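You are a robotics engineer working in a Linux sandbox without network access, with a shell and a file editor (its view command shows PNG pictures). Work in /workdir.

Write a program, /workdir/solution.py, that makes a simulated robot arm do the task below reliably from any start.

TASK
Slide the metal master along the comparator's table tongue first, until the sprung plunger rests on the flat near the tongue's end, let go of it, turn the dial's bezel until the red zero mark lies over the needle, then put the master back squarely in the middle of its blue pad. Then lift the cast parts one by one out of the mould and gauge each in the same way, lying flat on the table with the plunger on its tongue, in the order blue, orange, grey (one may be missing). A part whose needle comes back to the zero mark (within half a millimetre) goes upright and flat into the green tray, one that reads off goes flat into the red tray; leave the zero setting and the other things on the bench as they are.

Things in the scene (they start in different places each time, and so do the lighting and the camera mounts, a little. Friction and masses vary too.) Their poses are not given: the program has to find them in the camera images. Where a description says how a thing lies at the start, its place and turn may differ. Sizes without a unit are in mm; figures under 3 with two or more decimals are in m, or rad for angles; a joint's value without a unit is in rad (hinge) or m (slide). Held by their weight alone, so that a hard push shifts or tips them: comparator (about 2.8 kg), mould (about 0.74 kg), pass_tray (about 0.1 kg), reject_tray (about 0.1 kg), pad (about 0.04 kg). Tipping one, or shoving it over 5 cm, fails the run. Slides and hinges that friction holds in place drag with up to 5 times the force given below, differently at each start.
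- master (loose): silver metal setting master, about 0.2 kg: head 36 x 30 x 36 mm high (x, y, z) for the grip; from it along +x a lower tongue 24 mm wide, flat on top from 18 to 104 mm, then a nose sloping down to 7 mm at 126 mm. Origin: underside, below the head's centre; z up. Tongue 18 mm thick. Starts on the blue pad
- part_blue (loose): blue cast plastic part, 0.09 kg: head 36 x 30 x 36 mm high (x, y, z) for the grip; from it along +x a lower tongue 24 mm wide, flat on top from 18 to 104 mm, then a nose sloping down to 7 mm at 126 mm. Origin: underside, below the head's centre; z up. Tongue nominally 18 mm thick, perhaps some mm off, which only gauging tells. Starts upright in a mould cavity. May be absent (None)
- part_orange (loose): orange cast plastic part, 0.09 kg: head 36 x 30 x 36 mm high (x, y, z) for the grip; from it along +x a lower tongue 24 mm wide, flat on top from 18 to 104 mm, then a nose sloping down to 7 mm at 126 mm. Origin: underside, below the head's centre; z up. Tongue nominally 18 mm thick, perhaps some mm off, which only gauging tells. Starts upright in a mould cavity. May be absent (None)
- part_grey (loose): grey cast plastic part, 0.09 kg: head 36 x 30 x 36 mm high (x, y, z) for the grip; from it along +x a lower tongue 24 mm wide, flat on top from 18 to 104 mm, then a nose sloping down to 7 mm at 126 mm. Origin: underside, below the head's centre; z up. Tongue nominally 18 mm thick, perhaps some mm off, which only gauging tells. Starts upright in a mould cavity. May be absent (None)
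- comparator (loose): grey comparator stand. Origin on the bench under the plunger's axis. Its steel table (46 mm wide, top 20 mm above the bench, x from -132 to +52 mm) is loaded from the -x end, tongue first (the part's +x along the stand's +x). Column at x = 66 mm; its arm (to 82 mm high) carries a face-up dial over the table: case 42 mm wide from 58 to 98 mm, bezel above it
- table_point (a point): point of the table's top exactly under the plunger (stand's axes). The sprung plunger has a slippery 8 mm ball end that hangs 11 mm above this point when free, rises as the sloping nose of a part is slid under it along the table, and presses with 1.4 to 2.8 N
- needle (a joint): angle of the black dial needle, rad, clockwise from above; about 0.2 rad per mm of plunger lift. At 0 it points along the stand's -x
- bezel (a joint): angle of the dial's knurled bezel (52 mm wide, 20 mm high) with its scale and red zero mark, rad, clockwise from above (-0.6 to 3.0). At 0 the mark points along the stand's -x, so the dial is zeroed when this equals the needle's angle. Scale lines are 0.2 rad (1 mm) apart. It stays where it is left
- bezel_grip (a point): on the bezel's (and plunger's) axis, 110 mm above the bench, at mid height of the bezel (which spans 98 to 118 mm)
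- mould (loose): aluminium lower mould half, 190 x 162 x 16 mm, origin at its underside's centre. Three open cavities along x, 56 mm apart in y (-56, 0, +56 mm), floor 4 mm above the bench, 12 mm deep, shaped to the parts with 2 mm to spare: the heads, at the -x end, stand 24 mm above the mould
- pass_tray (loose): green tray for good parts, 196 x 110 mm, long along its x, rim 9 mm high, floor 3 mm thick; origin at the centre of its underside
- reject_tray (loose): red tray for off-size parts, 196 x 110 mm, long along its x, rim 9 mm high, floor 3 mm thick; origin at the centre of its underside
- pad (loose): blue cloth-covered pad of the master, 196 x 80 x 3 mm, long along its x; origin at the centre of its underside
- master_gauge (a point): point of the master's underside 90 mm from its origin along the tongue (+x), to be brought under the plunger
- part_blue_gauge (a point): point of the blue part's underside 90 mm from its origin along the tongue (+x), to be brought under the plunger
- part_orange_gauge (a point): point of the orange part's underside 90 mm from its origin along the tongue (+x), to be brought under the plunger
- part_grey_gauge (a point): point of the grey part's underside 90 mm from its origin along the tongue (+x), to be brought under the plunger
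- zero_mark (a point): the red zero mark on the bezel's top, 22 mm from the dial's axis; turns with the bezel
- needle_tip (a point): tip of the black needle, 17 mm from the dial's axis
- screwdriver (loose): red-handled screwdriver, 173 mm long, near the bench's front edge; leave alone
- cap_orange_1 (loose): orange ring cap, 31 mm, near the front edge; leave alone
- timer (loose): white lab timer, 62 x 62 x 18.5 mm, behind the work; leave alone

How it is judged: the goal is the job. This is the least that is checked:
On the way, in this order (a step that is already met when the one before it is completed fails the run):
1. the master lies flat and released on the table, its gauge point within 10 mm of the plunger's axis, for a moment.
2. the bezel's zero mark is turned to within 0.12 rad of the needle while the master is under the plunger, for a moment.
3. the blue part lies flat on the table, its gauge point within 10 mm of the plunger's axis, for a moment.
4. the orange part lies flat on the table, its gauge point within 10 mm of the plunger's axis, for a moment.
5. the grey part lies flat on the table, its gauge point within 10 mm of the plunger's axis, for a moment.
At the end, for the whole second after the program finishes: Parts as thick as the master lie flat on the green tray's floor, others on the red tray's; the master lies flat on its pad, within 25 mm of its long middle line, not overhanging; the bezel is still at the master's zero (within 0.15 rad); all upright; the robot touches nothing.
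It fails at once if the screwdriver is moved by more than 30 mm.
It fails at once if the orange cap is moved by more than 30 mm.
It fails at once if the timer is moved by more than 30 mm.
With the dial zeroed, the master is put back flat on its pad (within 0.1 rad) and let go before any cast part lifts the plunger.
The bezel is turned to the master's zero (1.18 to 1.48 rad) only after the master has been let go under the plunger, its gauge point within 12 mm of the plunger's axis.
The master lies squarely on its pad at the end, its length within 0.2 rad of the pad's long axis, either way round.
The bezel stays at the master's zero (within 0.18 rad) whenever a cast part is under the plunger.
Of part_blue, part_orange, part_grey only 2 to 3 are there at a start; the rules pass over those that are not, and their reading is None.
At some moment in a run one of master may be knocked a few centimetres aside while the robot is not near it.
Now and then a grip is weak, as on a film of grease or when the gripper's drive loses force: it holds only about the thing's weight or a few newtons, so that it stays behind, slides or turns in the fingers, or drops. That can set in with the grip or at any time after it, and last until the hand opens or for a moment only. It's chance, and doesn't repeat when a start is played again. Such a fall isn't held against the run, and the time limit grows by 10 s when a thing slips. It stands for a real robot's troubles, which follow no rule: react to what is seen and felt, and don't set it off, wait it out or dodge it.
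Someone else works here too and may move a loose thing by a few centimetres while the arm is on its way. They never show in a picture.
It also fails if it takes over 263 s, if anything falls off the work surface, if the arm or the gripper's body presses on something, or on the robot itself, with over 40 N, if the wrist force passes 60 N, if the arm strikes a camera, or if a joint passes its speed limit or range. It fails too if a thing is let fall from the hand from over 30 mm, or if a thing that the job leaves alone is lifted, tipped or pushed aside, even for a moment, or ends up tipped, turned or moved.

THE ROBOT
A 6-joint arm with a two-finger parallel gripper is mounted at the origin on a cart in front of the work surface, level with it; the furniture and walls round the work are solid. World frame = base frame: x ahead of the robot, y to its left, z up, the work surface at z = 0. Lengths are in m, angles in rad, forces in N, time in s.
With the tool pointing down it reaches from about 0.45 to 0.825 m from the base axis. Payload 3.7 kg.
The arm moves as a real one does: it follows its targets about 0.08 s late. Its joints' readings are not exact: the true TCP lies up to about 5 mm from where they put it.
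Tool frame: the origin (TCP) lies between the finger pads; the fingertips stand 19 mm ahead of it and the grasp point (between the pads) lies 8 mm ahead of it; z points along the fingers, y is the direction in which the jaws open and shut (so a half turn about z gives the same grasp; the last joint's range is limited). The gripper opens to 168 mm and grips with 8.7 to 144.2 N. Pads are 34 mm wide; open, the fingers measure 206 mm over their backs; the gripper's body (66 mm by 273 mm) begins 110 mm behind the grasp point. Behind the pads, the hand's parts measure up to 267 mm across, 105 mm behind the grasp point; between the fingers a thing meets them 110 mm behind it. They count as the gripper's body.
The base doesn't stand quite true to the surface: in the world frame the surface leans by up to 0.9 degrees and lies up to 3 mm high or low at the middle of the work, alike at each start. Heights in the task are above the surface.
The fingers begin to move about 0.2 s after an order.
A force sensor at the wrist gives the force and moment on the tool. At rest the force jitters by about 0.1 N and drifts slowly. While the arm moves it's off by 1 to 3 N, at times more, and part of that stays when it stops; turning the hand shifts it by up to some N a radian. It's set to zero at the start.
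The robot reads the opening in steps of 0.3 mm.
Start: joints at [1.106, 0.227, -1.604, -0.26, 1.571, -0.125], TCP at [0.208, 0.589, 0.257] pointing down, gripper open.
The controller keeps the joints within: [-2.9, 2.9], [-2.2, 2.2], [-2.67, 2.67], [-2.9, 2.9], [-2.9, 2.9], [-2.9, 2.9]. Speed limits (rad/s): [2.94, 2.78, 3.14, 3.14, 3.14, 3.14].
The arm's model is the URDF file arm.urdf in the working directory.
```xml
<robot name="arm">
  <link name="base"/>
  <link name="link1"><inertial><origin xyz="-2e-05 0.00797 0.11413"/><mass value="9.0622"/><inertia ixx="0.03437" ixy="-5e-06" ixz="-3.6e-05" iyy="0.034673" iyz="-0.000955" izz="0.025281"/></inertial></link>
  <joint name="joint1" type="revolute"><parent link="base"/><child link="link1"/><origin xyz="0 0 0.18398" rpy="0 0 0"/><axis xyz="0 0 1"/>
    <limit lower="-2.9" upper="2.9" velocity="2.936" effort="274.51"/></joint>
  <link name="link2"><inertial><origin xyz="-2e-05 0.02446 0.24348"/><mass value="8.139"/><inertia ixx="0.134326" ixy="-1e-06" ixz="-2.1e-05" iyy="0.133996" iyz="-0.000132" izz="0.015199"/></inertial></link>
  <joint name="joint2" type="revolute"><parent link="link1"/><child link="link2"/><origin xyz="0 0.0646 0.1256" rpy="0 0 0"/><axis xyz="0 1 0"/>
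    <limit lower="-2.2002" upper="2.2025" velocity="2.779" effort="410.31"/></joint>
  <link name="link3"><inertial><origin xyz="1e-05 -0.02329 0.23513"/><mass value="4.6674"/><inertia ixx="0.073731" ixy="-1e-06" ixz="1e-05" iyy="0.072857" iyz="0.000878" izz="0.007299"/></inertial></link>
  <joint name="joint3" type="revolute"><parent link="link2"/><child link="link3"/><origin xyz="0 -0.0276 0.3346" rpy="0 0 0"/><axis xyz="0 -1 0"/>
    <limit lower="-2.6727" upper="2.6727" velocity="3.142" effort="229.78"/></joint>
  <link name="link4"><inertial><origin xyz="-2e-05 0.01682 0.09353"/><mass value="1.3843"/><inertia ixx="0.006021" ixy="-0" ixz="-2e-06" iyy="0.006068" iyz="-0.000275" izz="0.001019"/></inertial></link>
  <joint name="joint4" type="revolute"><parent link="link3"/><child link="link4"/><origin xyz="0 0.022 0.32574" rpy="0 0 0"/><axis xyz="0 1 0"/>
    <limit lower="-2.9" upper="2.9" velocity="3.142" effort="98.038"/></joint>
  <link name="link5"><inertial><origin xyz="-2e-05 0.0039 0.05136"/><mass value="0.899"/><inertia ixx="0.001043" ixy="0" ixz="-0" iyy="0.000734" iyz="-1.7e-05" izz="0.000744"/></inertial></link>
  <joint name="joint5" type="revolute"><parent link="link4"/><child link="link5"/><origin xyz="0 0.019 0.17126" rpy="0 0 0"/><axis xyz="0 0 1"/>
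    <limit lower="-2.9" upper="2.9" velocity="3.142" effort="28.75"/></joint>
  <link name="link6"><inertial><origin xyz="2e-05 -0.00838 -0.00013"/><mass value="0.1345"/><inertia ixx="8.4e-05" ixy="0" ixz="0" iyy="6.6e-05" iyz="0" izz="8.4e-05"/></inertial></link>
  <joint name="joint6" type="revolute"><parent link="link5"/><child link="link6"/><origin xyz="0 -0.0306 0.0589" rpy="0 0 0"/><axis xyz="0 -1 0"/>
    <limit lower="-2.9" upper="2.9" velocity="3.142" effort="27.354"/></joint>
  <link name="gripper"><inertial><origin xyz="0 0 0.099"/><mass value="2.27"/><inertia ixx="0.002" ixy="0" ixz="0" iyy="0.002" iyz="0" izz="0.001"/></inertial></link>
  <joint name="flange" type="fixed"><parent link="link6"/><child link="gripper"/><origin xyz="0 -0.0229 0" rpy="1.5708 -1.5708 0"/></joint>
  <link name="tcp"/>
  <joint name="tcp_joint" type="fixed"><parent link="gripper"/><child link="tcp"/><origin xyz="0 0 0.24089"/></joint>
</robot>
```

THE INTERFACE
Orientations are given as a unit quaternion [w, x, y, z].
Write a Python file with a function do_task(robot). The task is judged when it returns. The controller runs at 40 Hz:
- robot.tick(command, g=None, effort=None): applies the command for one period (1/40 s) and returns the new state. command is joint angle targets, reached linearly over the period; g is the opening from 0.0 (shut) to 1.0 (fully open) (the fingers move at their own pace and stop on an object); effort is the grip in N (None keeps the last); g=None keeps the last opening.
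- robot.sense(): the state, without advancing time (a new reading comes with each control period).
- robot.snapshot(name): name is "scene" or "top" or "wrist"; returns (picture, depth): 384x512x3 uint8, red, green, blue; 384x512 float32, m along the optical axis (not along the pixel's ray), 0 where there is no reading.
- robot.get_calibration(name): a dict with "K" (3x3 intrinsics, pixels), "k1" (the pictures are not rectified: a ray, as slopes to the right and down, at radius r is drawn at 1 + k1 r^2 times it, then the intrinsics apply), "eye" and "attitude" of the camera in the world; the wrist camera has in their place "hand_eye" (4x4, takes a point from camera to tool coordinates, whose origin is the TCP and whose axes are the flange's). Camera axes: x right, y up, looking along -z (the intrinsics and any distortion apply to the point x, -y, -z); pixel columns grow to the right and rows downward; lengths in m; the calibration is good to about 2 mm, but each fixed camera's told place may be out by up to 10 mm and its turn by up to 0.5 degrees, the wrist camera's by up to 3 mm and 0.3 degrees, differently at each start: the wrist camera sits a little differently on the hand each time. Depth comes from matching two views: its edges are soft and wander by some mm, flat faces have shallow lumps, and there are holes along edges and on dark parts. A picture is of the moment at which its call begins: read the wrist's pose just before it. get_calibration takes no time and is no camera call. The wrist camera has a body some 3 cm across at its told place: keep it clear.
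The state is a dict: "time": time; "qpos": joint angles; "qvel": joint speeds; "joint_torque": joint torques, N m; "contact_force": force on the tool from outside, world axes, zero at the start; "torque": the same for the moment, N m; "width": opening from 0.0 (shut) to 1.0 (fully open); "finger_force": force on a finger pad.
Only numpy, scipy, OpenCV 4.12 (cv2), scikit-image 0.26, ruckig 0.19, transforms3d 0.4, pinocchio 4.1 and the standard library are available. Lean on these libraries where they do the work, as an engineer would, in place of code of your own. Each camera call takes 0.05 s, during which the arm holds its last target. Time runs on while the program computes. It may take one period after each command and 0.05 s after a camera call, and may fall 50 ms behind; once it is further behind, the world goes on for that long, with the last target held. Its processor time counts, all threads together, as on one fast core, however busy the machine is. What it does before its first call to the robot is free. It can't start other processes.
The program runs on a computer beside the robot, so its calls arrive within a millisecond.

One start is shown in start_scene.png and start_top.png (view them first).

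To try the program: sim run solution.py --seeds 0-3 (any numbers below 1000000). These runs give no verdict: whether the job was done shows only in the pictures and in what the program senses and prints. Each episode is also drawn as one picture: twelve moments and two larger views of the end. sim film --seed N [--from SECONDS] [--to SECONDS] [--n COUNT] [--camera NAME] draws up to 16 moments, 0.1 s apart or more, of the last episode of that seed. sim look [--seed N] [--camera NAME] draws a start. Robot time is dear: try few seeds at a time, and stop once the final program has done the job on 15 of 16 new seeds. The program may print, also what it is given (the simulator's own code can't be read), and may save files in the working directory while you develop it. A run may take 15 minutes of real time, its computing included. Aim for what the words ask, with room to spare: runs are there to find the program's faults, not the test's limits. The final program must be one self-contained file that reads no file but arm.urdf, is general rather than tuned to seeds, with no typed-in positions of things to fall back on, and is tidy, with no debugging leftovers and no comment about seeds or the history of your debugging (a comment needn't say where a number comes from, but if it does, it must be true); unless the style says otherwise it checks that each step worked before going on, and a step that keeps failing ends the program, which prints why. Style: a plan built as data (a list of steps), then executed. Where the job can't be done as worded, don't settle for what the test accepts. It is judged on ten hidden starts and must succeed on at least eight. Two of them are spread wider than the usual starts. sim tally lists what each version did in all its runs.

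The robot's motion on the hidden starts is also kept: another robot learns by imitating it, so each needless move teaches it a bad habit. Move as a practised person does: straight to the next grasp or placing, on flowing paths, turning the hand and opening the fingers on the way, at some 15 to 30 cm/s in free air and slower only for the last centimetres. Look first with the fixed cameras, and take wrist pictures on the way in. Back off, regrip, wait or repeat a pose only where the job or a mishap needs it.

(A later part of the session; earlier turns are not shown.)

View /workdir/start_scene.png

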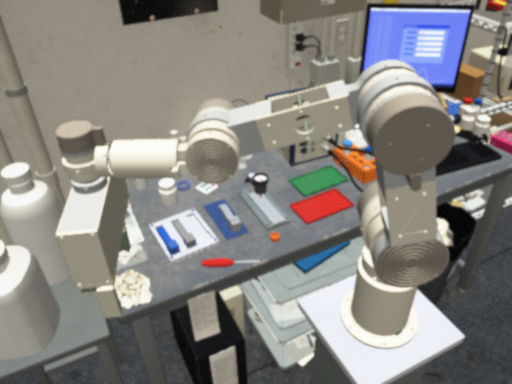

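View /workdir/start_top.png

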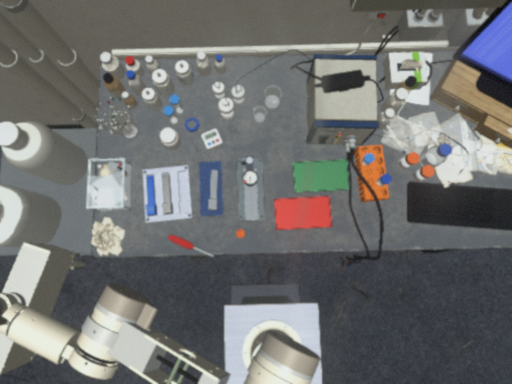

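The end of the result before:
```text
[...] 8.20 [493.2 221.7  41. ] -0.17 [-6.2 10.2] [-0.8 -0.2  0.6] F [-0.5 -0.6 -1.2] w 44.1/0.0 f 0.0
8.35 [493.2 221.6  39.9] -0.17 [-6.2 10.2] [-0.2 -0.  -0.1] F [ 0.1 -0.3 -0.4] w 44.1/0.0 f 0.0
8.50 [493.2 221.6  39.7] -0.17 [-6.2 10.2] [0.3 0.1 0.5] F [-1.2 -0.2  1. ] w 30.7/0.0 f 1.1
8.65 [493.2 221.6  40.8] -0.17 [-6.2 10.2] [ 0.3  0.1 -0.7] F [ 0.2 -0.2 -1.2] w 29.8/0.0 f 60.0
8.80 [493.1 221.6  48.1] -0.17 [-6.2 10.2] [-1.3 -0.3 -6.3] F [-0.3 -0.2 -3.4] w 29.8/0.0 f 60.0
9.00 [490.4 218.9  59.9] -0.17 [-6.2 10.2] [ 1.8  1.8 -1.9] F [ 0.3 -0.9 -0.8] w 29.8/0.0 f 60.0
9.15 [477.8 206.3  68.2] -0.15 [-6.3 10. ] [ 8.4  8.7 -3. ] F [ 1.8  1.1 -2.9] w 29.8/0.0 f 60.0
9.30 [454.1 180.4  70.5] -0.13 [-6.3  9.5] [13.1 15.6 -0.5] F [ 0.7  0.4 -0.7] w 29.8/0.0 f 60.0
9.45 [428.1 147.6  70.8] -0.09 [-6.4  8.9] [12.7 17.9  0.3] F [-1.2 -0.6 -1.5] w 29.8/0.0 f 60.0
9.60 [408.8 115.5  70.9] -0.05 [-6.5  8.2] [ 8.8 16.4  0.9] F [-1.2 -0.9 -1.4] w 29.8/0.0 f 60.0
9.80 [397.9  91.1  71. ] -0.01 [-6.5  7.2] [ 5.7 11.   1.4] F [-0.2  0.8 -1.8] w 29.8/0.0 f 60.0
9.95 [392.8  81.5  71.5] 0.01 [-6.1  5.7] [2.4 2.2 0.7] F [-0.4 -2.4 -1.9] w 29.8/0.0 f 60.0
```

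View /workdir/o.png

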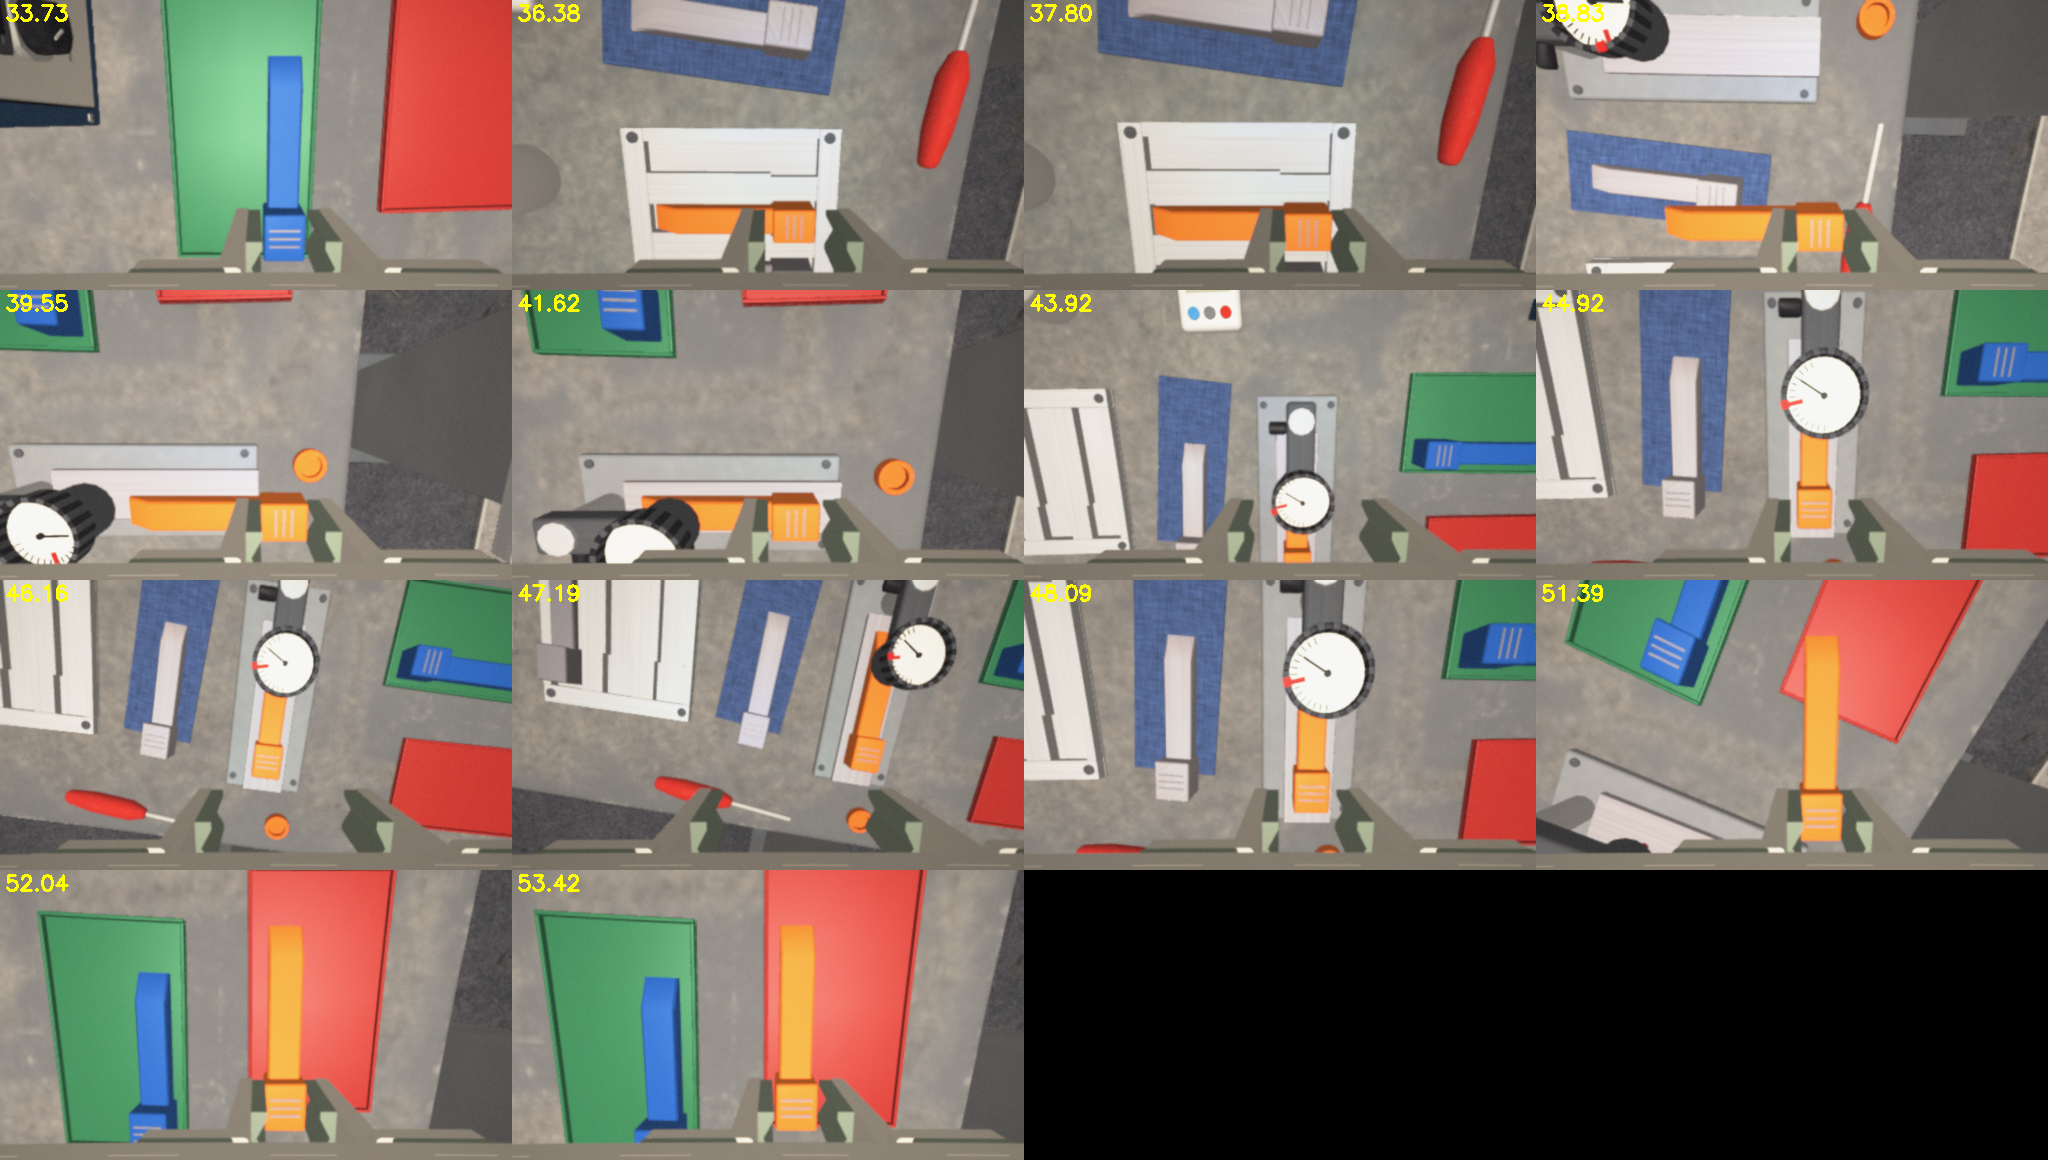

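```bash
cd /workdir; PYTHONPATH=dev python - <<'E'
from ed import Ed
with Ed() as rep:
    rep('''JOINT_RANGE = np.array([2.88, 2.18, 2.665, 2.88, 2.88, 2.88])
''','''JOINT_RANGE = np.array([2.88, 2.18, 2.662, 2.88, 2.88, 2.88])
PLANNED_RANGE = JOINT_RANGE - (0.05, 0.05, 0.022, 0.05, 0.05, 0.05)
''')
    rep('REACH = (0.395, 0.82) ','REACH = (0.40, 0.82)  ')
    rep('''def frame(x=0.0, y=0.0, z=0.0, yaw=0.0):
    c, s = np.cos(yaw), np.sin(yaw)
    return np.array([[c, -s, 0, x], [s, c, 0, y], [0, 0, 1, z], [0, 0, 0, 1]])
''','''def frame(x=0.0, y=0.0, z=0.0, yaw=0.0, pitch=0.0, roll=0.0):
    pose = np.eye(4)
    pose[:3, :3], pose[:3, 3] = pin.rpy.rpyToMatrix(float(roll), float(pitch), float(yaw)), (x, y, z)
    return pose
''')
    rep('''from_vector([0, 0, height, 0, np.arctan(slope_y), -np.arctan(slope_x)])''','''frame(z=height, pitch=-np.arctan(slope_x), roll=np.arctan(slope_y))''')
    rep('''def tilt_of(pose):
    return np.arccos(np.clip(pose[2, 2], -1, 1))


''','')
    rep.between('def to_vector','def robust_fit','''def to_vector(pose):
    """The arguments of frame() for a pose, the yaw unwound as the arm's last joint needs it."""
    roll, pitch, yaw = pin.rpy.matrixToRpy(pose[:3, :3].copy())
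    heading = arm_heading(*pose[:2, 3])
    return np.r_[pose[:3, 3], heading + wrap(yaw - heading), pitch, roll]


''')
    rep('''"orange": (red > 1.3 * green) & (green >= 1.5 * blue),''','''"orange": (red > green) & (green > 1.4 * blue),''')
    rep('''"red": (red > 1.7 * green) & (green < 1.5 * blue),''','''"red": (red > 1.5 * green) & (green < 1.4 * blue),''')
    rep('''    colours = view.sample(pose, TONGUE_CORE)[1]
    return next((name for name in ("blue", "orange") if has_colour(colours, name).mean() > 0.4), "grey")
''','''    heights, colours = view.sample(pose, PART_CORE)
    seen = colours[np.abs(heights - PART_CORE[:, 2]) < 8 * MM]
    return next((name for name in ("blue", "orange") if has_colour(seen, name).sum() > 0.4 * len(seen)), "grey")
''')
    rep('''HEAD_CORE, TONGUE_CORE = slab(-13, 13, 10, 36), slab(28, 97, 7, 18)
''','''HEAD_CORE = slab(-13, 13, 10, 36)
PART_CORE = np.vstack([HEAD_CORE, slab(28, 97, 7, 18)])
''')
    rep('''    core = np.vstack([HEAD_CORE, TONGUE_CORE])
    rise = view.sample(pose, core)[0] - core[:, 2]
    tongue = (core[:, 2] < HEAD_TOP).astype(float)
''','''    x, y, z = PART_CORE.T
    rise = view.sample(pose, PART_CORE)[0] - z
''')
    rep('''np.c_[core[:, :2], np.ones(len(core)), tongue][seen]''','''np.c_[x, y, np.ones_like(x), z < HEAD_TOP][seen]''')
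    rep.between('def solve_joints','class Move','''def solve_joints(pose, q, limits=JOINT_RANGE):
    """Joint angles near q that put the hand at a pose; None if there are none within the limits."""
    target = pin.SE3(pose @ FLIP)
    for _ in range(15):
        pin.framesForwardKinematics(MODEL, DATA, q)
        error = pin.log6(DATA.oMf[TCP].actInv(target)).vector
        if norm(error) < 1e-6:
            return q if (np.abs(q) <= limits).all() else None
        q = q + np.linalg.solve(pin.computeFrameJacobian(MODEL, DATA, q, TCP), error)
    return None


def reachable(pose):
    x, y, _, yaw = to_vector(pose)[:4]
    heading = arm_heading(x, y)
    elbow_up = np.array([heading, 0, -2.1, -0.5, np.pi / 2, heading - yaw])
    return solve_joints(pose, elbow_up, PLANNED_RANGE) is not None


''')
    rep('solve_joints(from_vector(now + self.lead), self.q)','solve_joints(frame(*now + self.lead), self.q)')
    rep('''        self.grasped = None                # the opening at which something is being held
''','''        self.span = 0.0                    # width of what the fingers were last closed on
        self.gripping = False
''')
    rep('''    @property
    def width(self):
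        return self.state''','''    @property
    def aim(self):
        """Where the hand will be when its moves are done."""
        return frame(*self.goal)

    @property
    def firm(self):
        return self.state["finger_force"] > 0.5 * self.effort and -6 * MM < self.width - self.span < 3 * MM

    @property
    def width(self):
        return self.state''')
    rep('''        if self.grasped and self.width < self.grasped - 4 * MM:
            self.grasped = None
            raise Mishap("the fingers lost their hold")
''','''        if self.gripping and not self.firm:
            raise Mishap("the grip gave way")
''')
    rep('''        self.moves, self.goal = [], here
''','''        self.moves, self.goal, self.gripping = [], here, False
''')
    rep('''            self.feel(np.inf)
''','''            self.feel(np.inf)
            self.gripping = False
''')
    rep.between('    def close(self, width','def plan_route','''    def close(self, span, effort):
        """Grip something of a known width."""
        self.span, self.opening, self.effort = span, 0.0, effort
        self.feel(give=(1, 1, 0))
        widths = [self.width]
        while len(widths) < 16 or widths[-6] - widths[-1] > 0.5 * MM:
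            self.tick()
            widths.append(self.width)
            if self.firm and widths[-2] - widths[-1] < 0.5 * MM:
                self.gripping = True
                return
        raise Mishap(f"the fingers closed to {self.width / MM:.0f} mm with {self.state['finger_force']:.0f} N")

    def release(self):
        self.gripping, self.opening = False, max(self.span, self.width) + 7 * MM
        for _ in range(40):
            self.tick()
            if self.width > self.opening - 2 * MM:
                break
        self.feel()


''')
    rep('''        along, aside, up = points.T.astype(np.float32)
''','''        along, aside, up = apply(frame(0, 0, 0, 0, *goal[4:]), points).T.astype(np.float32)
''')
    rep.between('class Grip(','Step = ','''class Grip(namedtuple("Grip", "turn tips lean opening", defaults=(0.0, None))):
    """The hand's turn from the tongue's direction, the fingertips' height on the head, the hand's
    lean towards the tongue (which lets the arm reach nearer to its base) and the opening before."""

    @property
    def hand(self):
        return frame(z=self.tips + FINGERTIP + 17 * MM * self.lean, yaw=self.turn, pitch=self.lean)

    @property
    def span(self):
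        return 30 * MM if abs(np.cos(self.turn)) > 0.5 else 36 * MM


class Job:
    def __init__(self, robot):
        self.robot, self.arm = robot, Arm(robot)
        self.top_lens, self.wrist_lens = Lens(robot.get_calibration("top")), Lens(robot.get_calibration("wrist"))
        self.hand_eye = robot.get_calibration("wrist")["hand_eye"]
        self.scene = None
        self.held = self.grip = self.in_hand = self.picked_at = None
        self.lost = set()                  # things to look for before going on
        self.dial = None                   # latest reading: (needle, mark)
        self.homes = {"master": "pad"}

    # Looking

    def look(self):
        """Take a wrist picture, and check in it that a held part has not slipped."""
        scene, hand = self.scene, hand_pose(np.array(self.robot.sense()["qpos"]))
        view = View(*self.robot.snapshot("wrist"), self.wrist_lens, hand @ FLIP @ self.hand_eye)
        view.find_bench(scene.bench, (8 if scene.registered else 15) * MM)
        if scene.registered:
            scene.bench = view.bench
        else:
            scene.register(view)
        if self.held:
            self.check_hold(view, hand)
        return view

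    def check_hold(self, view, hand):
        pose, _, agreement = locate_part(view, hand @ self.in_hand)
        shifted = self.grip.hand @ inv(hand) @ pose
        if agreement < 0.55 or abs(shifted[2, 0]) > 0.04 or not close_to(shifted, np.eye(4), 6 * MM, 0.13):
            raise Mishap(f"the {self.held} part slipped in the fingers")
        self.in_hand = inv(hand) @ pose

    def find(self, view, name):
        return self.scene.track(view, name) or name in PARTS and self.scene.search(view, name)

    def see(self, view, name):
        if not self.find(view, name):
            self.lost.add(name)
            raise Mishap(f"{name} is not where it should be")

    def look_for(self, name):
        """Look for a thing from here, then from above the places round where it was last seen."""
        x, y, _ = apply(self.scene.poses[name], (MIDDLE_X * (name in PARTS), 0, 0))
        views = [(0.08, 0), (0.08, 0.1), (0.08, -0.1), (0.18, 0), (-0.03, 0)]
        while not self.find(self.look(), name):
            if not views:
                raise Mishap(f"{name} is nowhere to be seen lying upright")
            back, aside = views.pop(0)
            viewpoint = frame(yaw=np.arctan2(y, x)) @ frame(np.clip(np.hypot(x, y) - back, 0.38, 0.72), aside, 0.16)
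            self.travel(lambda: viewpoint, opening=0.1)
        self.lost.discard(name)

    # Moving

    def route(self, target, opening):
        arm, scene = self.arm, self.scene
        layers = [(scene.solids(self.held), 12 * MM), (scene.clutter, 16 * MM)]
        if self.held != "master":
            layers.append((scene.solid("master"), 40 * MM))      # it may have been knocked aside
        below = HeightMap(*layers)
        hand = undersides(np.vstack([hand_boxes(opening), hand_boxes(arm.width)[:2]]))
        loads = [(hand, HeightMap((scene.dial(), 12 * MM), over=below))]
        if not self.held:
            return plan_route(arm.goal, to_vector(target), loads)
        loads.append((apply(self.in_hand, undersides(PART_BOXES)), below))
        return plan_route(arm.goal, to_vector(target), loads, keep_out=scene.poses["comparator"][:2, 3])

    def travel(self, target, watch=None, opening=None):
        """Head for target(), correcting for what the wrist camera shows of `watch` on the way.

        Returns just before arriving, so that the next move flows on from this one.
        """
        arm, aim = self.arm, target()
        lifting = self.held and close_to(arm.aim, self.picked_at, 3 * MM, 0.05)
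        across, *_ = moves = self.route(aim, opening or arm.width)
        arm.feel()
        for move in moves:
            arm.add(move)
        if lifting:
            while arm.pose[2, 3] < self.picked_at[2, 3] + 10 * MM and arm.clock < across.start + 0.4:
                arm.tick()
            self.look()
        arm.wait(across.start - arm.clock)
        arm.opening = opening or arm.opening
        if watch and across.duration > 1.3 and (self.held or watch not in self.scene.sighted):
            arm.wait(across.end - min(1.2, across.duration * 0.45) - arm.clock)
            if self.scene.track(self.look(), watch) and reachable(target()):
                correction = Move(wrap(to_vector(target()) - to_vector(aim)), FREE)
                correction.duration = max(correction.duration, across.end - arm.clock)
                arm.add(correction)
        arm.run(leaving=0.15)

    def arrive(self, target, watch, opening=None):
        """Travel until a last picture confirms that the hand is over target()."""
        for _ in range(4):
            self.travel(target, watch, opening)
            view = self.look()
            self.see(view, watch)
            if not reachable(target()):
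                raise Mishap(f"{watch} is out of reach with this grip")
            if norm(target()[:2, 3] - self.arm.goal[:2]) < 12 * MM:
                return view
        raise Mishap(f"{watch} does not keep still")

    def descend(self, pose):
        """Line up over a pose and come down to it."""
        arm = self.arm
        height = arm.goal[2] - pose[2, 3]
        arm.glide(frame(z=height) @ pose, FREE)
        arm.glide(pose, FINE if height < 60 * MM else BRISK, delay=max(arm.time_left - 0.35, 0))
        if self.held:
            arm.feel(give=(0, 0, 1))
        else:
            arm.feel(TOUCH_FORCE)

    # Handling

    def fit_grip(self, grip, pose, obstacles):
        """The grip with the opening that leaves most room on both sides of the fingers, and that room."""
        rooms = {grip.span + extra * MM: obstacles.room(pose @ grip.hand, grip.span + extra * MM)
                 for extra in (12, 9, 7, 5)}
        opening = max(rooms, key=lambda width: min(rooms[width], 3.5 * MM))
        return grip._replace(opening=opening), rooms[opening]

    def choose(self, name, places, via=()):
        """The grip, and the pose among `places` to take a part to, with room and the least fuss.

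        The arm must also be able to hold the part at the poses `via`.
        """
        scene, ample = self.scene, 2 * MM
        pose = self.arm.aim @ self.in_hand if self.held else scene.poses[name]
        over_tongue = scene.thickness[name] + 4 * MM
        grips = [self.grip] if self.held else (
            [Grip(0.0, 16 * MM, lean) for lean in (0.0, 0.08, 0.18)]
            + [Grip(np.pi / 2, over_tongue), Grip(-np.pi / 2, over_tongue), Grip(np.pi, 16 * MM)])

        def fuss(option):
            grip, place = option
            start, end = to_vector(pose @ grip.hand), to_vector(place @ grip.hand)
            turning = np.abs(np.diff([self.arm.goal[3], start[3], end[3], 0])).sum()
            regrip = not self.is_round(pose, grip)
            return turning + 4 * abs(grip.turn) + 5 * grip.lean + regrip + 10 * norm(end[:2] - start[:2])

        here, there = Obstacles(scene), Obstacles(scene, without=name)
        best = -np.inf, None, None
        for grip, place in sorted(product(grips, places), key=fuss):
            if all(reachable(stop @ grip.hand) for stop in (pose, place, *via)):
                room = min(there.room_for_part(place), there.room(place @ grip.hand, grip.span + 7 * MM))
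                if room > best[0] and not self.held:
                    grip, room_here = self.fit_grip(grip, pose, here)
                    room = min(room, room_here)
                if room > best[0]:
                    best = room, grip, place
                if room >= ample:
                    break
        if best[0] < -2 * ample:
            if self.held:
                self.put_down()
            raise Mishap(f"the hand has no room or reach to move the {name} part")
        return best[1:]

    def is_round(self, pose, grip):
        """Whether the open fingers are already in place to grip a part."""
        return close_to(self.arm.pose, pose @ grip.hand, 4 * MM, 0.06) and self.arm.width > grip.span

    def pick(self, name, grip):
        arm, scene = self.arm, self.scene
        if self.held:
            return

        def grasp():
            return scene.poses[name] @ grip.hand

        if not self.is_round(scene.poses[name], grip):
            self.arrive(lambda: frame(z=HEAD_TOP + 18 * MM - grip.tips) @ grasp(), name, grip.opening)
            if not reachable(grasp()) or Obstacles(scene).room(grasp(), grip.opening) < 0.5 * MM:
                raise Mishap(f"the fingers cannot get round the {name} part this way")
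            self.descend(grasp())
            arm.run(leaving=0.15)
        arm.close(grip.span, GRIP_FORCE)
        scene.holders.pop(name, None)
        self.held, self.grip, self.picked_at, self.in_hand = name, grip, arm.aim, inv(grip.hand)

    def holding(self, pose):
        """Where the hand must be for the held part to have a pose."""
        return pose @ inv(self.in_hand)

    def let_go(self):
        self.scene.poses[self.held] = self.arm.pose @ self.in_hand
        self.held = None
        self.arm.release()

    def on_table(self, gauge_x=0.0, lift=0.0):
        """A part's pose in line with the comparator's table, its gauge point at gauge_x."""
        return self.scene.poses["comparator"] @ frame(gauge_x - GAUGE_X, 0, TABLE_TOP + lift)

    def short_of_plunger(self, gap, lift=0.0):
        return self.on_table(GAUGE_X - NOSE_X - gap, lift)

    def entry_gap(self):
        """How far short of the plunger the held part's nose can be: clear of the dial, reach allowing."""
        gaps = np.arange(32 * MM, LEAST_GAP, -2 * MM)
        return next((gap for gap in gaps if reachable(self.holding(self.short_of_plunger(gap)))), LEAST_GAP)

    def under_dial(self, pose):
        x, y, _ = apply(inv(pose), self.scene.poses["comparator"][:3, 3])
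        return 0 < x < NOSE_X + LEAST_GAP - 2 * MM and abs(y) < 38 * MM

    def draw_out(self):
        """Slide the held part back along its length if any of it is under the dial."""
        arm, pose = self.arm, self.arm.aim @ self.in_hand
        if self.under_dial(pose):
            gap = self.entry_gap()
            back = apply(inv(pose), self.short_of_plunger(gap)[:3, 3])[0]
            arm.feel(give=(0, 0, 1))
            arm.glide(self.holding(pose @ frame(back, 0, 0.5 * MM)), SLIDE)
            arm.run(leaving=0.4 if gap > 24 * MM else 0.2)

    # Recovering

    def recover(self):
        """After a mishap: stop, and put down whatever is not still held as it should be."""
        arm = self.arm
        arm.brake()
        if self.held and arm.firm and not self.lost:
            with suppress(Mishap):
                self.look()
                arm.gripping = True
                return
        if self.held:
            self.put_down()
        elif arm.opening == 0:
            arm.release()

    def put_down(self):
        """Set the held part down where it was picked or on the nearest clear ground, and let go."""
        arm, scene, name = self.arm, self.scene, self.held
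        arm.gripping = False
        rested = scene.poses[name]
        near = norm(arm.goal[:2] - self.picked_at[:2, 3]) < 10 * MM
        if arm.width > 10 * MM:
            target = self.picked_at if near else self.holding(self.clear_ground(arm.aim @ self.in_hand))
            with suppress(Mishap):
                arm.glide(frame(z=max(arm.goal[2] - target[2, 3], 0)) @ target, BRISK)
                arm.run(leaving=0.1)
            with suppress(Mishap):
                arm.effort = LOOSE_FORCE           # lets a drooping part pivot flat again
                arm.feel(TOUCH_FORCE)
                arm.glide(frame(z=min(target[2, 3] - arm.goal[2], 0)) @ arm.aim, WARY)
                while arm.time_left > 0 and arm.width > 10 * MM:
                    arm.tick()
            arm.brake()
        self.let_go()
        if near:
            scene.poses[name] = rested
        self.lost.add(name)

    def clear_ground(self, pose):
        """The nearest pose, facing the same way, in which the held part would lie flat and free."""
        scene, obstacles = self.scene, Obstacles(self.scene, without=self.held)
        local = inv(scene.bench) @ pose
        heights = HeightMap((apply(inv(scene.bench), np.vstack([obstacles.things, scene.clutter])), 6 * MM))
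        shifts = grid(0.2, 6 * MM).reshape(-1, 2)
        shifts = shifts[norm(shifts, axis=1).argsort()]
        spots = apply(local, slab(-18, 126, 15, 0, 8))[:, :2] + shifts[:, None]
        under = heights.at(spots[..., 0], spots[..., 1])
        flat = (np.ptp(under, axis=1) < 4.5 * MM) & (under.max(axis=1) < 22 * MM)
        flat &= spots[..., 0].min(axis=1) > scene.front_edge + 15 * MM
        for index in np.flatnonzero(flat):
            place = scene.bench @ frame(*local[:2, 3] + shifts[index], np.median(under[index]), yaw_of(local))
            hand = self.holding(place)
            if reachable(hand) and obstacles.room(hand, self.grip.span + 12 * MM) > 2 * MM:
                return place
        raise Mishap(f"there is nowhere to put the {self.held} part down")

    # Steps

    def survey(self, _):
        wrist = View(*self.robot.snapshot("wrist"), self.wrist_lens, self.hand_eye)
        self.hand_eye = measure_camera_shift(wrist, self.arm.width) @ self.hand_eye
        calibration = self.robot.get_calibration("top")
        pose = pin.SE3(quat2mat(calibration["attitude"]), np.array(calibration["eye"])).homogeneous
        view = View(*self.robot.snapshot("top"), self.top_lens, pose).find_bench(np.eye(4), 25 * MM)
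        view.pose, view.bench = inv(view.bench) @ pose, np.eye(4)
        self.scene = Scene(view)

    def gauge(self, name):
        """Slide a part under the plunger, let go of it and read the dial."""
        arm, scene = self.arm, self.scene
        self.pick(name, self.choose(name, [self.on_table()], via=[self.short_of_plunger(LEAST_GAP)])[0])
        off = inv(self.on_table()) @ arm.aim @ self.in_hand
        if not (-0.13 < off[0, 3] < 0.03 and close_to(frame(off[0, 3]), off, 6 * MM, 0.1)):
            self.draw_out()
            self.arrive(lambda: self.holding(self.short_of_plunger(self.entry_gap(), HEADROOM + 2 * MM)), "comparator")
            gap = self.entry_gap()
            self.descend(self.holding(self.short_of_plunger(gap, 0.5 * MM)))
            arm.run(leaving=0.35 if gap > 24 * MM else 0.2)
        arm.feel(give=(0, 0, 1))
        arm.glide(self.holding(self.on_table(lift=0.5 * MM)), SLIDE)
        arm.run(leaving=0.1)
        arm.touch_down(1.5 * MM)
        self.let_go()

        view = self.look()
        scene.track(view, "comparator")
        self.see(view, name)
        if not close_to(scene.poses[name] @ frame(GAUGE_X), self.on_table(GAUGE_X), 6 * MM, 0.12):
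            raise Mishap(f"the {name} part is not lying under the plunger")
        self.dial = read_dial(view, scene.poses["comparator"])
        if name != "master":
            needle, mark = self.dial or self.read_from_above()
            self.homes[name] = "green tray" if abs(needle - mark) <= TOLERANCE else "red tray"
            print(f"{name} reads {(needle - mark) / RAD_PER_MM:+.2f} mm: {self.homes[name]}")

    def over_bezel(self, yaw, tips):
        return self.scene.poses["comparator"] @ frame(0, 0, BEZEL_TOP + tips + FINGERTIP, yaw)

    def read_from_above(self, yaw=0.0):
        return self.read(self.arrive(lambda: self.over_bezel(yaw, 16 * MM), "comparator", BEZEL_OPENING))

    def read(self, view):
        self.dial = read_dial(view, self.scene.poses["comparator"])
        if not self.dial:
            raise Mishap("the dial cannot be read")
        return self.dial

    def zero(self, _):
        """Turn the bezel until the zero mark lies over the needle."""
        arm, scene, obstacles = self.arm, self.scene, Obstacles(self.scene)
        turn = self.dial[0] - self.dial[1] if self.dial else 0.8

        def room(end):
            sweep = [self.over_bezel(end + turn * left, -BEZEL_DEPTH) for left in (0, 0.5, 1)]
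            return min(5 * MM, *(obstacles.room(hand, BEZEL_OPENING) for hand in sweep))

        yaw = turn + max((0, -0.3, 0.3, -0.6, 0.6), key=room)
        needle, mark = self.read_from_above(yaw)
        if abs(needle) < 3 * RAD_PER_MM:
            print("the master is not lifting the plunger")
            return [Step(Job.gauge, "master"), Step(Job.zero, "dial")]
        if abs(needle - mark) > TOLERANCE / 2:
            self.descend(self.over_bezel(yaw, -BEZEL_DEPTH))
            arm.run(leaving=0.25)
            arm.close(BEZEL_WIDTH, BEZEL_FORCE)
            for _ in range(2):
                arm.add(Move(np.array([0, 0, 0, mark - needle, 0, 0]), BRISK))
                arm.run()
                arm.wait(0.1)
                view = self.look()
                scene.track(view, "comparator")
                needle, mark = self.read(view)
                if not TOLERANCE / 2.5 < abs(needle - mark) < 2 * TOLERANCE:
                    break
            arm.release()
        if abs(needle - mark) > TOLERANCE / 2:
            raise Mishap("the bezel did not turn with the fingers")
        print(f"dial zeroed at {mark:.2f} rad, needle at {needle:.2f} rad")

    def places(self, name):
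        """Poses in which a part may be laid, relative to its pad or tray."""
        home = self.homes[name]
        if home == "pad":
            return [frame(yaw=yaw) @ frame(-MIDDLE_X, 0, FLOOR) for yaw in (0, np.pi)]
        lanes = (31 * MM, -31 * MM) if list(self.homes.values()).count(home) < 3 else (0,)
        return [frame(yaw=yaw) @ frame(-68 * MM, lane, FLOOR) for yaw in (0, np.pi) for lane in lanes]

    def at_home(self, name):
        scene = self.scene
        if name != "master":
            return scene.lies_in(name, self.homes[name], FLOOR, 97 * MM, 54 * MM)
        askew = np.sin(yaw_of(inv(scene.poses["pad"]) @ scene.poses[name]))
        return scene.lies_in(name, "pad", FLOOR, 87 * MM, 27 * MM) and abs(askew) < 0.1

    def stow(self, name):
        """Lay a part on its pad or in its tray."""
        arm, scene, home = self.arm, self.scene, self.homes[name]
        via = [self.short_of_plunger(LEAST_GAP)] if self.under_dial(scene.poses[name]) else []
        grip, place = self.choose(name, [scene.poses[home] @ place for place in self.places(name)], via)
        place = inv(scene.poses[home]) @ place
        self.pick(name, grip)
        self.draw_out()
        self.arrive(lambda: self.holding(scene.poses[home] @ place @ frame(z=22 * MM)), home)
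        if Obstacles(scene, without=name).room_for_part(scene.poses[home] @ place) < 0:
            raise Mishap(f"the place for the {name} part is taken")
        self.descend(self.holding(scene.poses[home] @ place @ frame(z=1.2 * MM)))
        arm.run()
        arm.touch_down(3 * MM)
        self.let_go()
        scene.holders[name] = home
        self.see(self.look(), name)
        if not self.at_home(name):
            raise Mishap(f"the {name} part is not lying flat in its place")

    def withdraw(self, _):
        self.arm.glide(frame(z=60 * MM) @ self.arm.aim, FREE)
        self.arm.run()

    def review(self, name):
        """Check from overhead that the master is still in place; if not, return steps to mend that."""
        scene = self.scene
        view = View(*self.robot.snapshot("top"), self.top_lens, scene.eye).find_bench(scene.bench, 12 * MM)
        scene.track(view, "pad")
        guess = view.on_bench(scene.poses[name]) @ frame(z=FLOOR)
        scene.poses[name] = fit_edges(view, ROUGH_PART, match_faces(view, ROUGH_PART, guess, 70 * MM, 1, MIDDLE))[0]
        if not self.at_home(name):
            print(f"the {name} has been knocked aside")
            scene.sighted.discard(name)
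            return [Step(Job.stow, name), Step(Job.withdraw, "hand")]


''')
    rep('''BEZEL_WIDTH = 52 * MM
''','''BEZEL_WIDTH, BEZEL_OPENING, BEZEL_DEPTH = 52 * MM, 80 * MM, 15 * MM
LEAST_GAP = 12 * MM                # between a nose and the plunger's axis, to pass it sideways
''')
    rep('''from collections import namedtuple
''','''from collections import namedtuple
from contextlib import suppress
''')
    rep('''    def __init__(self, *layers):
        """Each layer is (points, margin)."""
        self.heights = np.zeros(self.SHAPE, np.float32)
''','''    def __init__(self, *layers, over=None):
        """Each layer is (points, margin); they may be laid over another map."""
        self.heights = over.heights if over else np.zeros(self.SHAPE, np.float32)
''')
    rep('''class HeightMap:''','''class Obstacles:
    """What the hand and a part must keep clear of when picking and placing."""

    def __init__(self, scene, without=None):
        self.things, self.clutter = np.vstack([scene.solids(without), scene.dial()]), scene.clutter
        self.parts = np.vstack([scene.solid(name) for name in PARTS if name in scene.poses and name != without])

    def room(self, hand, opening):
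        boxes = hand_boxes(opening)
        return min(clearance(hand, boxes, self.things), clearance(hand, boxes, self.clutter) - 8 * MM)

    def room_for_part(self, pose):
        return clearance(pose, PART_BOXES, self.parts)


class HeightMap:''')
    rep('''        self.clutter = points
''','''        self.clutter = points[(points[:, 0] < REACH[1] + 0.05) | (points[:, 2] > 0.1)]
''') if False else None
E
python - <<'E'
s=open('/workdir/dev/wrap.py').read()
s=s.replace("def C(s,n,p):","def C(s,n,*p,**k):").replace("ch(s,n,p)","ch(s,n,*p,**k)").replace("if g.turn or g.opening<.036","if g.turn or g.lean or g.opening<.036")
s=s.replace("def K(s,v):","def K(s,v,h):").replace("v.hand","h").replace("hold(s,v)","hold(s,v,h)")
open('/workdir/dev/wrap.py','w').write(s)
E
grep -n "from_vector\|tilt_of\|TONGUE_CORE\|grasped" solution.py
cat > dev/pl.py <<'E'
import sys;sys.path.insert(0,'.');sys.path.insert(0,'dev')
from sv import *
for f in sorted(glob.glob('data/p0_*')):
    j=Job(Fake(pickle.load(open(f,'rb'))));j.survey(None);sc=j.scene;r='%s '%sc.poses['comparator'][:2,3]
    t=time.process_time();g,_=j.choose('master',[j.on_table()],via=[j.short_of_plunger(LEAST_GAP)]);r+='M%+.0f/%.2f '%(g.turn/1.57,g.lean)
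    j.arm.goal=to_vector(j.on_table()@Grip(0,.016).hand);tm=0
    for home in ('green tray','red tray'):
        j.homes={};r+='| %s '%sc.poses[home][:2,3]
        for n in CAST_PARTS:sc.poses[n]=frame(.5,.35)
        for n in CAST_PARTS:
            j.homes[n]=home;sc.poses[n]=j.on_table();t=time.process_time()
            try:g,p=j.choose(n,[sc.poses[home]@p for p in j.places(n)],[j.short_of_plunger(LEAST_GAP)])
            except Mishap: r+='FAIL        ';break
            tm=max(tm,time.process_time()-t)
            o=Obstacles(sc,n);sc.poses[n]=p;r+='g%+.0f y%+.0f r%+2.0f  '%(g.turn/1.57,yaw_of(p)/1.57,1e3*min(.009,o.room(p@g.hand,g.span+.007),o.room_for_part(p)))
    print(r,'%.3f'%tm)
E
OMP_NUM_THREADS=1 python dev/pl.py
```

```text
[ 0.644 -0.034] M-1/0.00 | [ 0.543 -0.209] g+0 y-1 r+9  g+1 y-1 r+7  g+1 y-1 r+1  | [ 0.415 -0.232] g+0 y-1 r+9  g+0 y-1 r+9  g-1 y+1 r+4   0.062
[0.556 0.054] M+0/0.00 | [ 0.603 -0.143] g+0 y-1 r+9  g+0 y-1 r+9  g+1 y-1 r+1  | [ 0.443 -0.184] g+0 y-1 r+9  g+0 y-1 r+9  g+0 y+1 r+2   0.047
[0.6   0.101] M+0/0.00 | [ 0.393 -0.222] g+0 y-1 r+9  g+0 y-1 r+9  g-1 y+1 r+4  | [ 0.591 -0.129] g+0 y-1 r+9  g+0 y-1 r+9  g+1 y-1 r+1   0.050
[ 0.582 -0.025] M+0/0.00 | [ 0.528 -0.218] g+0 y-1 r+9  g+1 y-1 r+5  g+1 y-1 r+1  | [ 0.397 -0.219] g+0 y-1 r+9  g+0 y-1 r+9  g-1 y+1 r+4   0.067
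[0.62  0.075] M+0/0.00 | [ 0.575 -0.12 ] g+0 y-1 r+4  g+0 y-1 r+9  g+1 y-1 r+1  | [ 0.42  -0.152] g+0 y-1 r+9  g+0 y-1 r+9  g+0 y+1 r+2   0.049
[ 0.626 -0.009] M+0/0.00 | [ 0.402 -0.197] g+0 y-1 r+9  g+0 y-1 r+9  g+0 y+1 r+2  | [ 0.526 -0.197] g+0 y-1 r+4  g+0 y-1 r+9  g+1 y-1 r+1   0.069
[0.59  0.053] M+0/0.00 | [ 0.589 -0.17 ] g+0 y-1 r+9  g+0 y-1 r+7  g+1 y-1 r+1  | [ 0.428 -0.217] g+0 y-1 r+9  g+0 y-1 r+9  g+0 y+1 r+2   0.050
[0.668 0.081] M+0/0.00 | [ 0.435 -0.165] g+0 y-1 r+9  g+0 y-1 r+9  g+0 y+1 r+2  | [ 0.592 -0.094] g+0 y-1 r+5  g+0 y-1 r+9  g-1 y+1 r+4   0.055
[0.567 0.052] M+0/0.00 | [ 0.43 -0.2 ] g+0 y-1 r+9  g+0 y-1 r+9  g+1 y-1 r+1  | [ 0.612 -0.126] g+0 y-1 r+9  g+0 y-1 r+9  g+1 y-1 r+1   0.082
[0.573 0.05 ] M+1/0.00 | [ 0.406 -0.118] g+0 y-1 r+9  g+0 y+1 r+9  g+1 y-1 r+1  | [ 0.535 -0.128] g+0 y-1 r+9  g+0 y-1 r+9  g+0 y+1 r+2   0.040
[0.673 0.042] M+0/0.00 | [ 0.53  -0.169] g+0 y-1 r+7  g+0 y-1 r+9  g+0 y+1 r+2  | [ 0.403 -0.176] g+0 y-1 r+9  g+0 y-1 r+9  g+0 y+1 r+2   0.048
[0.635 0.024] M+0/0.00 | [ 0.601 -0.156] g+0 y-1 r+9  g+0 y-1 r+9  g-1 y+1 r+3  | [ 0.432 -0.154] g+0 y-1 r+9  g+0 y-1 r+9  g+0 y+1 r+2   0.060
[0.65  0.083] M+0/0.00 | [ 0.49  -0.086] g+0 y-1 r+9  g+0 y-1 r+9  g+0 y+1 r+2  | [ 0.612 -0.095] g+0 y-1 r+9  g+0 y-1 r+9  g-1 y+1 r+2   0.065
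[ 0.624 -0.002] M+0/0.00 | [ 0.418 -0.17 ] g+0 y-1 r+3  g+0 y-1 r+9  g+0 y+1 r+2  | [ 0.588 -0.181] g+0 y-1 r+6  g+1 y-1 r+9  g+1 y-1 r+1   0.075
[0.633 0.075] M+0/0.00 | [ 0.438 -0.193] g+0 y-1 r+9  g+0 y-1 r+5  g-1 y+1 r+3  | [ 0.582 -0.181] g+0 y-1 r+8  g+1 y-1 r+9  g+1 y-1 r+1   0.075
[0.539 0.007] M+0/0.00 | [ 0.492 -0.182] g+0 y-1 r+9  g+0 y-1 r+9  g+1 y-1 r+1  | [ 0.613 -0.192] g+1 y-1 r+9  g+1 y-1 r+2  g+1 y-1 r+1   0.100
[ 0.62  -0.027] M-1/0.00 | [ 0.381 -0.227] g+0 y-1 r+9  g+0 y-1 r+9  g+0 y+1 r+2  | [ 0.589 -0.21 ] g+1 y-1 r+9  g+1 y-1 r+3  g+1 y-1 r+1   0.079
[ 0.626 -0.029] M+0/0.00 | [ 0.4   -0.215] g+0 y-1 r+9  g+0 y-1 r+9  g-1 y+1 r+4  | [ 0.523 -0.199] g+0 y-1 r+9  g+1 y-1 r+8  g+1 y-1 r+1   0.080
[0.57  0.063] M+0/0.00 | [ 0.393 -0.234] g+0 y-1 r+9  g+0 y-1 r+9  g-1 y+1 r+4  | [ 0.593 -0.141] g+0 y-1 r+9  g+0 y-1 r+9  g+1 y-1 r+1   0.054
[0.579 0.125] M+0/0.00 | [ 0.482 -0.11 ] g+0 y-1 r+9  g+0 y-1 r+4  g+0 y+1 r+2  | [ 0.641 -0.112] g+0 y-1 r+9  g+0 y-1 r+6  g+1 y-1 r+1   0.057
[ 0.633 -0.011] M+0/0.00 | [ 0.405 -0.231] g+0 y-1 r+9  g+0 y-1 r+9  g-1 y+1 r+4  | [ 0.54  -0.202] g+0 y-1 r+9  g+1 y-1 r+4  g+1 y-1 r+1   0.067
[ 0.554 -0.012] M-1/0.00 | [ 0.514 -0.195] g+0 y-1 r+9  g+0 y-1 r+9  g+0 y+1 r+2  | [ 0.388 -0.19 ] g+0 y-1 r+9  g+0 y-1 r+9  g+0 y+1 r+2   0.055
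[0.632 0.067] M+0/0.00 | [ 0.443 -0.109] g+0 y-1 r+9  g+0 y-1 r+9  g+0 y+1 r+2  | [ 0.621 -0.142] g+0 y-1 r+9  g+0 y-1 r+8  g-1 y+1 r+3   0.072
[0.596 0.066] M+0/0.00 | [ 0.488 -0.175] g+0 y-1 r+9  g+0 y-1 r+9  g+0 y+1 r+2  | [ 0.625 -0.143] g+0 y-1 r+9  g+0 y-1 r+9  g+1 y-1 r+1   0.056
[0.586 0.025] M+0/0.00 | [ 0.536 -0.154] g+0 y-1 r+8  g+0 y-1 r+4  g+0 y+1 r+2  | [ 0.392 -0.186] g+0 y-1 r+9  g+0 y-1 r+9  g+0 y+1 r+2   0.050
[0.612 0.06 ] M+0/0.00 | [ 0.385 -0.215] g+0 y-1 r+9  g+0 y-1 r+9  g-1 y+1 r+4  | [ 0.583 -0.124] g+0 y-1 r+9  g+0 y-1 r+9  g+1 y-1 r+1   0.053
[0.627 0.085] M+0/0.00 | [ 0.588 -0.139] g+0 y-1 r+9  g+0 y-1 r+9  g+1 y-1 r+1  | [ 0.458 -0.185] g+0 y-1 r+9  g+0 y-1 r+9  g+0 y+1 r+2   0.059
[0.612 0.095] M+0/0.00 | [ 0.399 -0.17 ] g+0 y-1 r+9  g+0 y-1 r+9  g+0 y+1 r+2  | [ 0.639 -0.169] g+0 y-1 r+3  g+0 y-1 r+2  g+1 y-1 r+1   0.051
[0.648 0.078] M+0/0.00 | [ 0.476 -0.109] g+0 y-1 r+9  g+0 y-1 r+9  g+0 y+1 r+2  | [ 0.628 -0.163] g+1 y-1 r+9  FAIL         0.076
[0.639 0.077] M+0/0.00 | [ 0.427 -0.113] g+0 y-1 r+9  g+0 y-1 r+9  g+0 y+1 r+2  | [ 0.633 -0.164] g+0 y-1 r+3  g+0 y-1 r+3  g+1 y-1 r+1   0.057
[0.555 0.056] M+0/0.00 | [ 0.607 -0.114] g+0 y-1 r+9  g+0 y-1 r+4  g-1 y+1 r+2  | [ 0.386 -0.216] g+0 y-1 r+9  g+0 y-1 r+9  g+0 y+1 r+2   0.060
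[0.672 0.013] M+0/0.00 | [ 0.492 -0.155] g+0 y-1 r+9  g+0 y-1 r+9  g+0 y+1 r+2  | [ 0.619 -0.157] g+0 y-1 r+8  g+0 y-1 r+8  g+1 y-1 r+1   0.055
```

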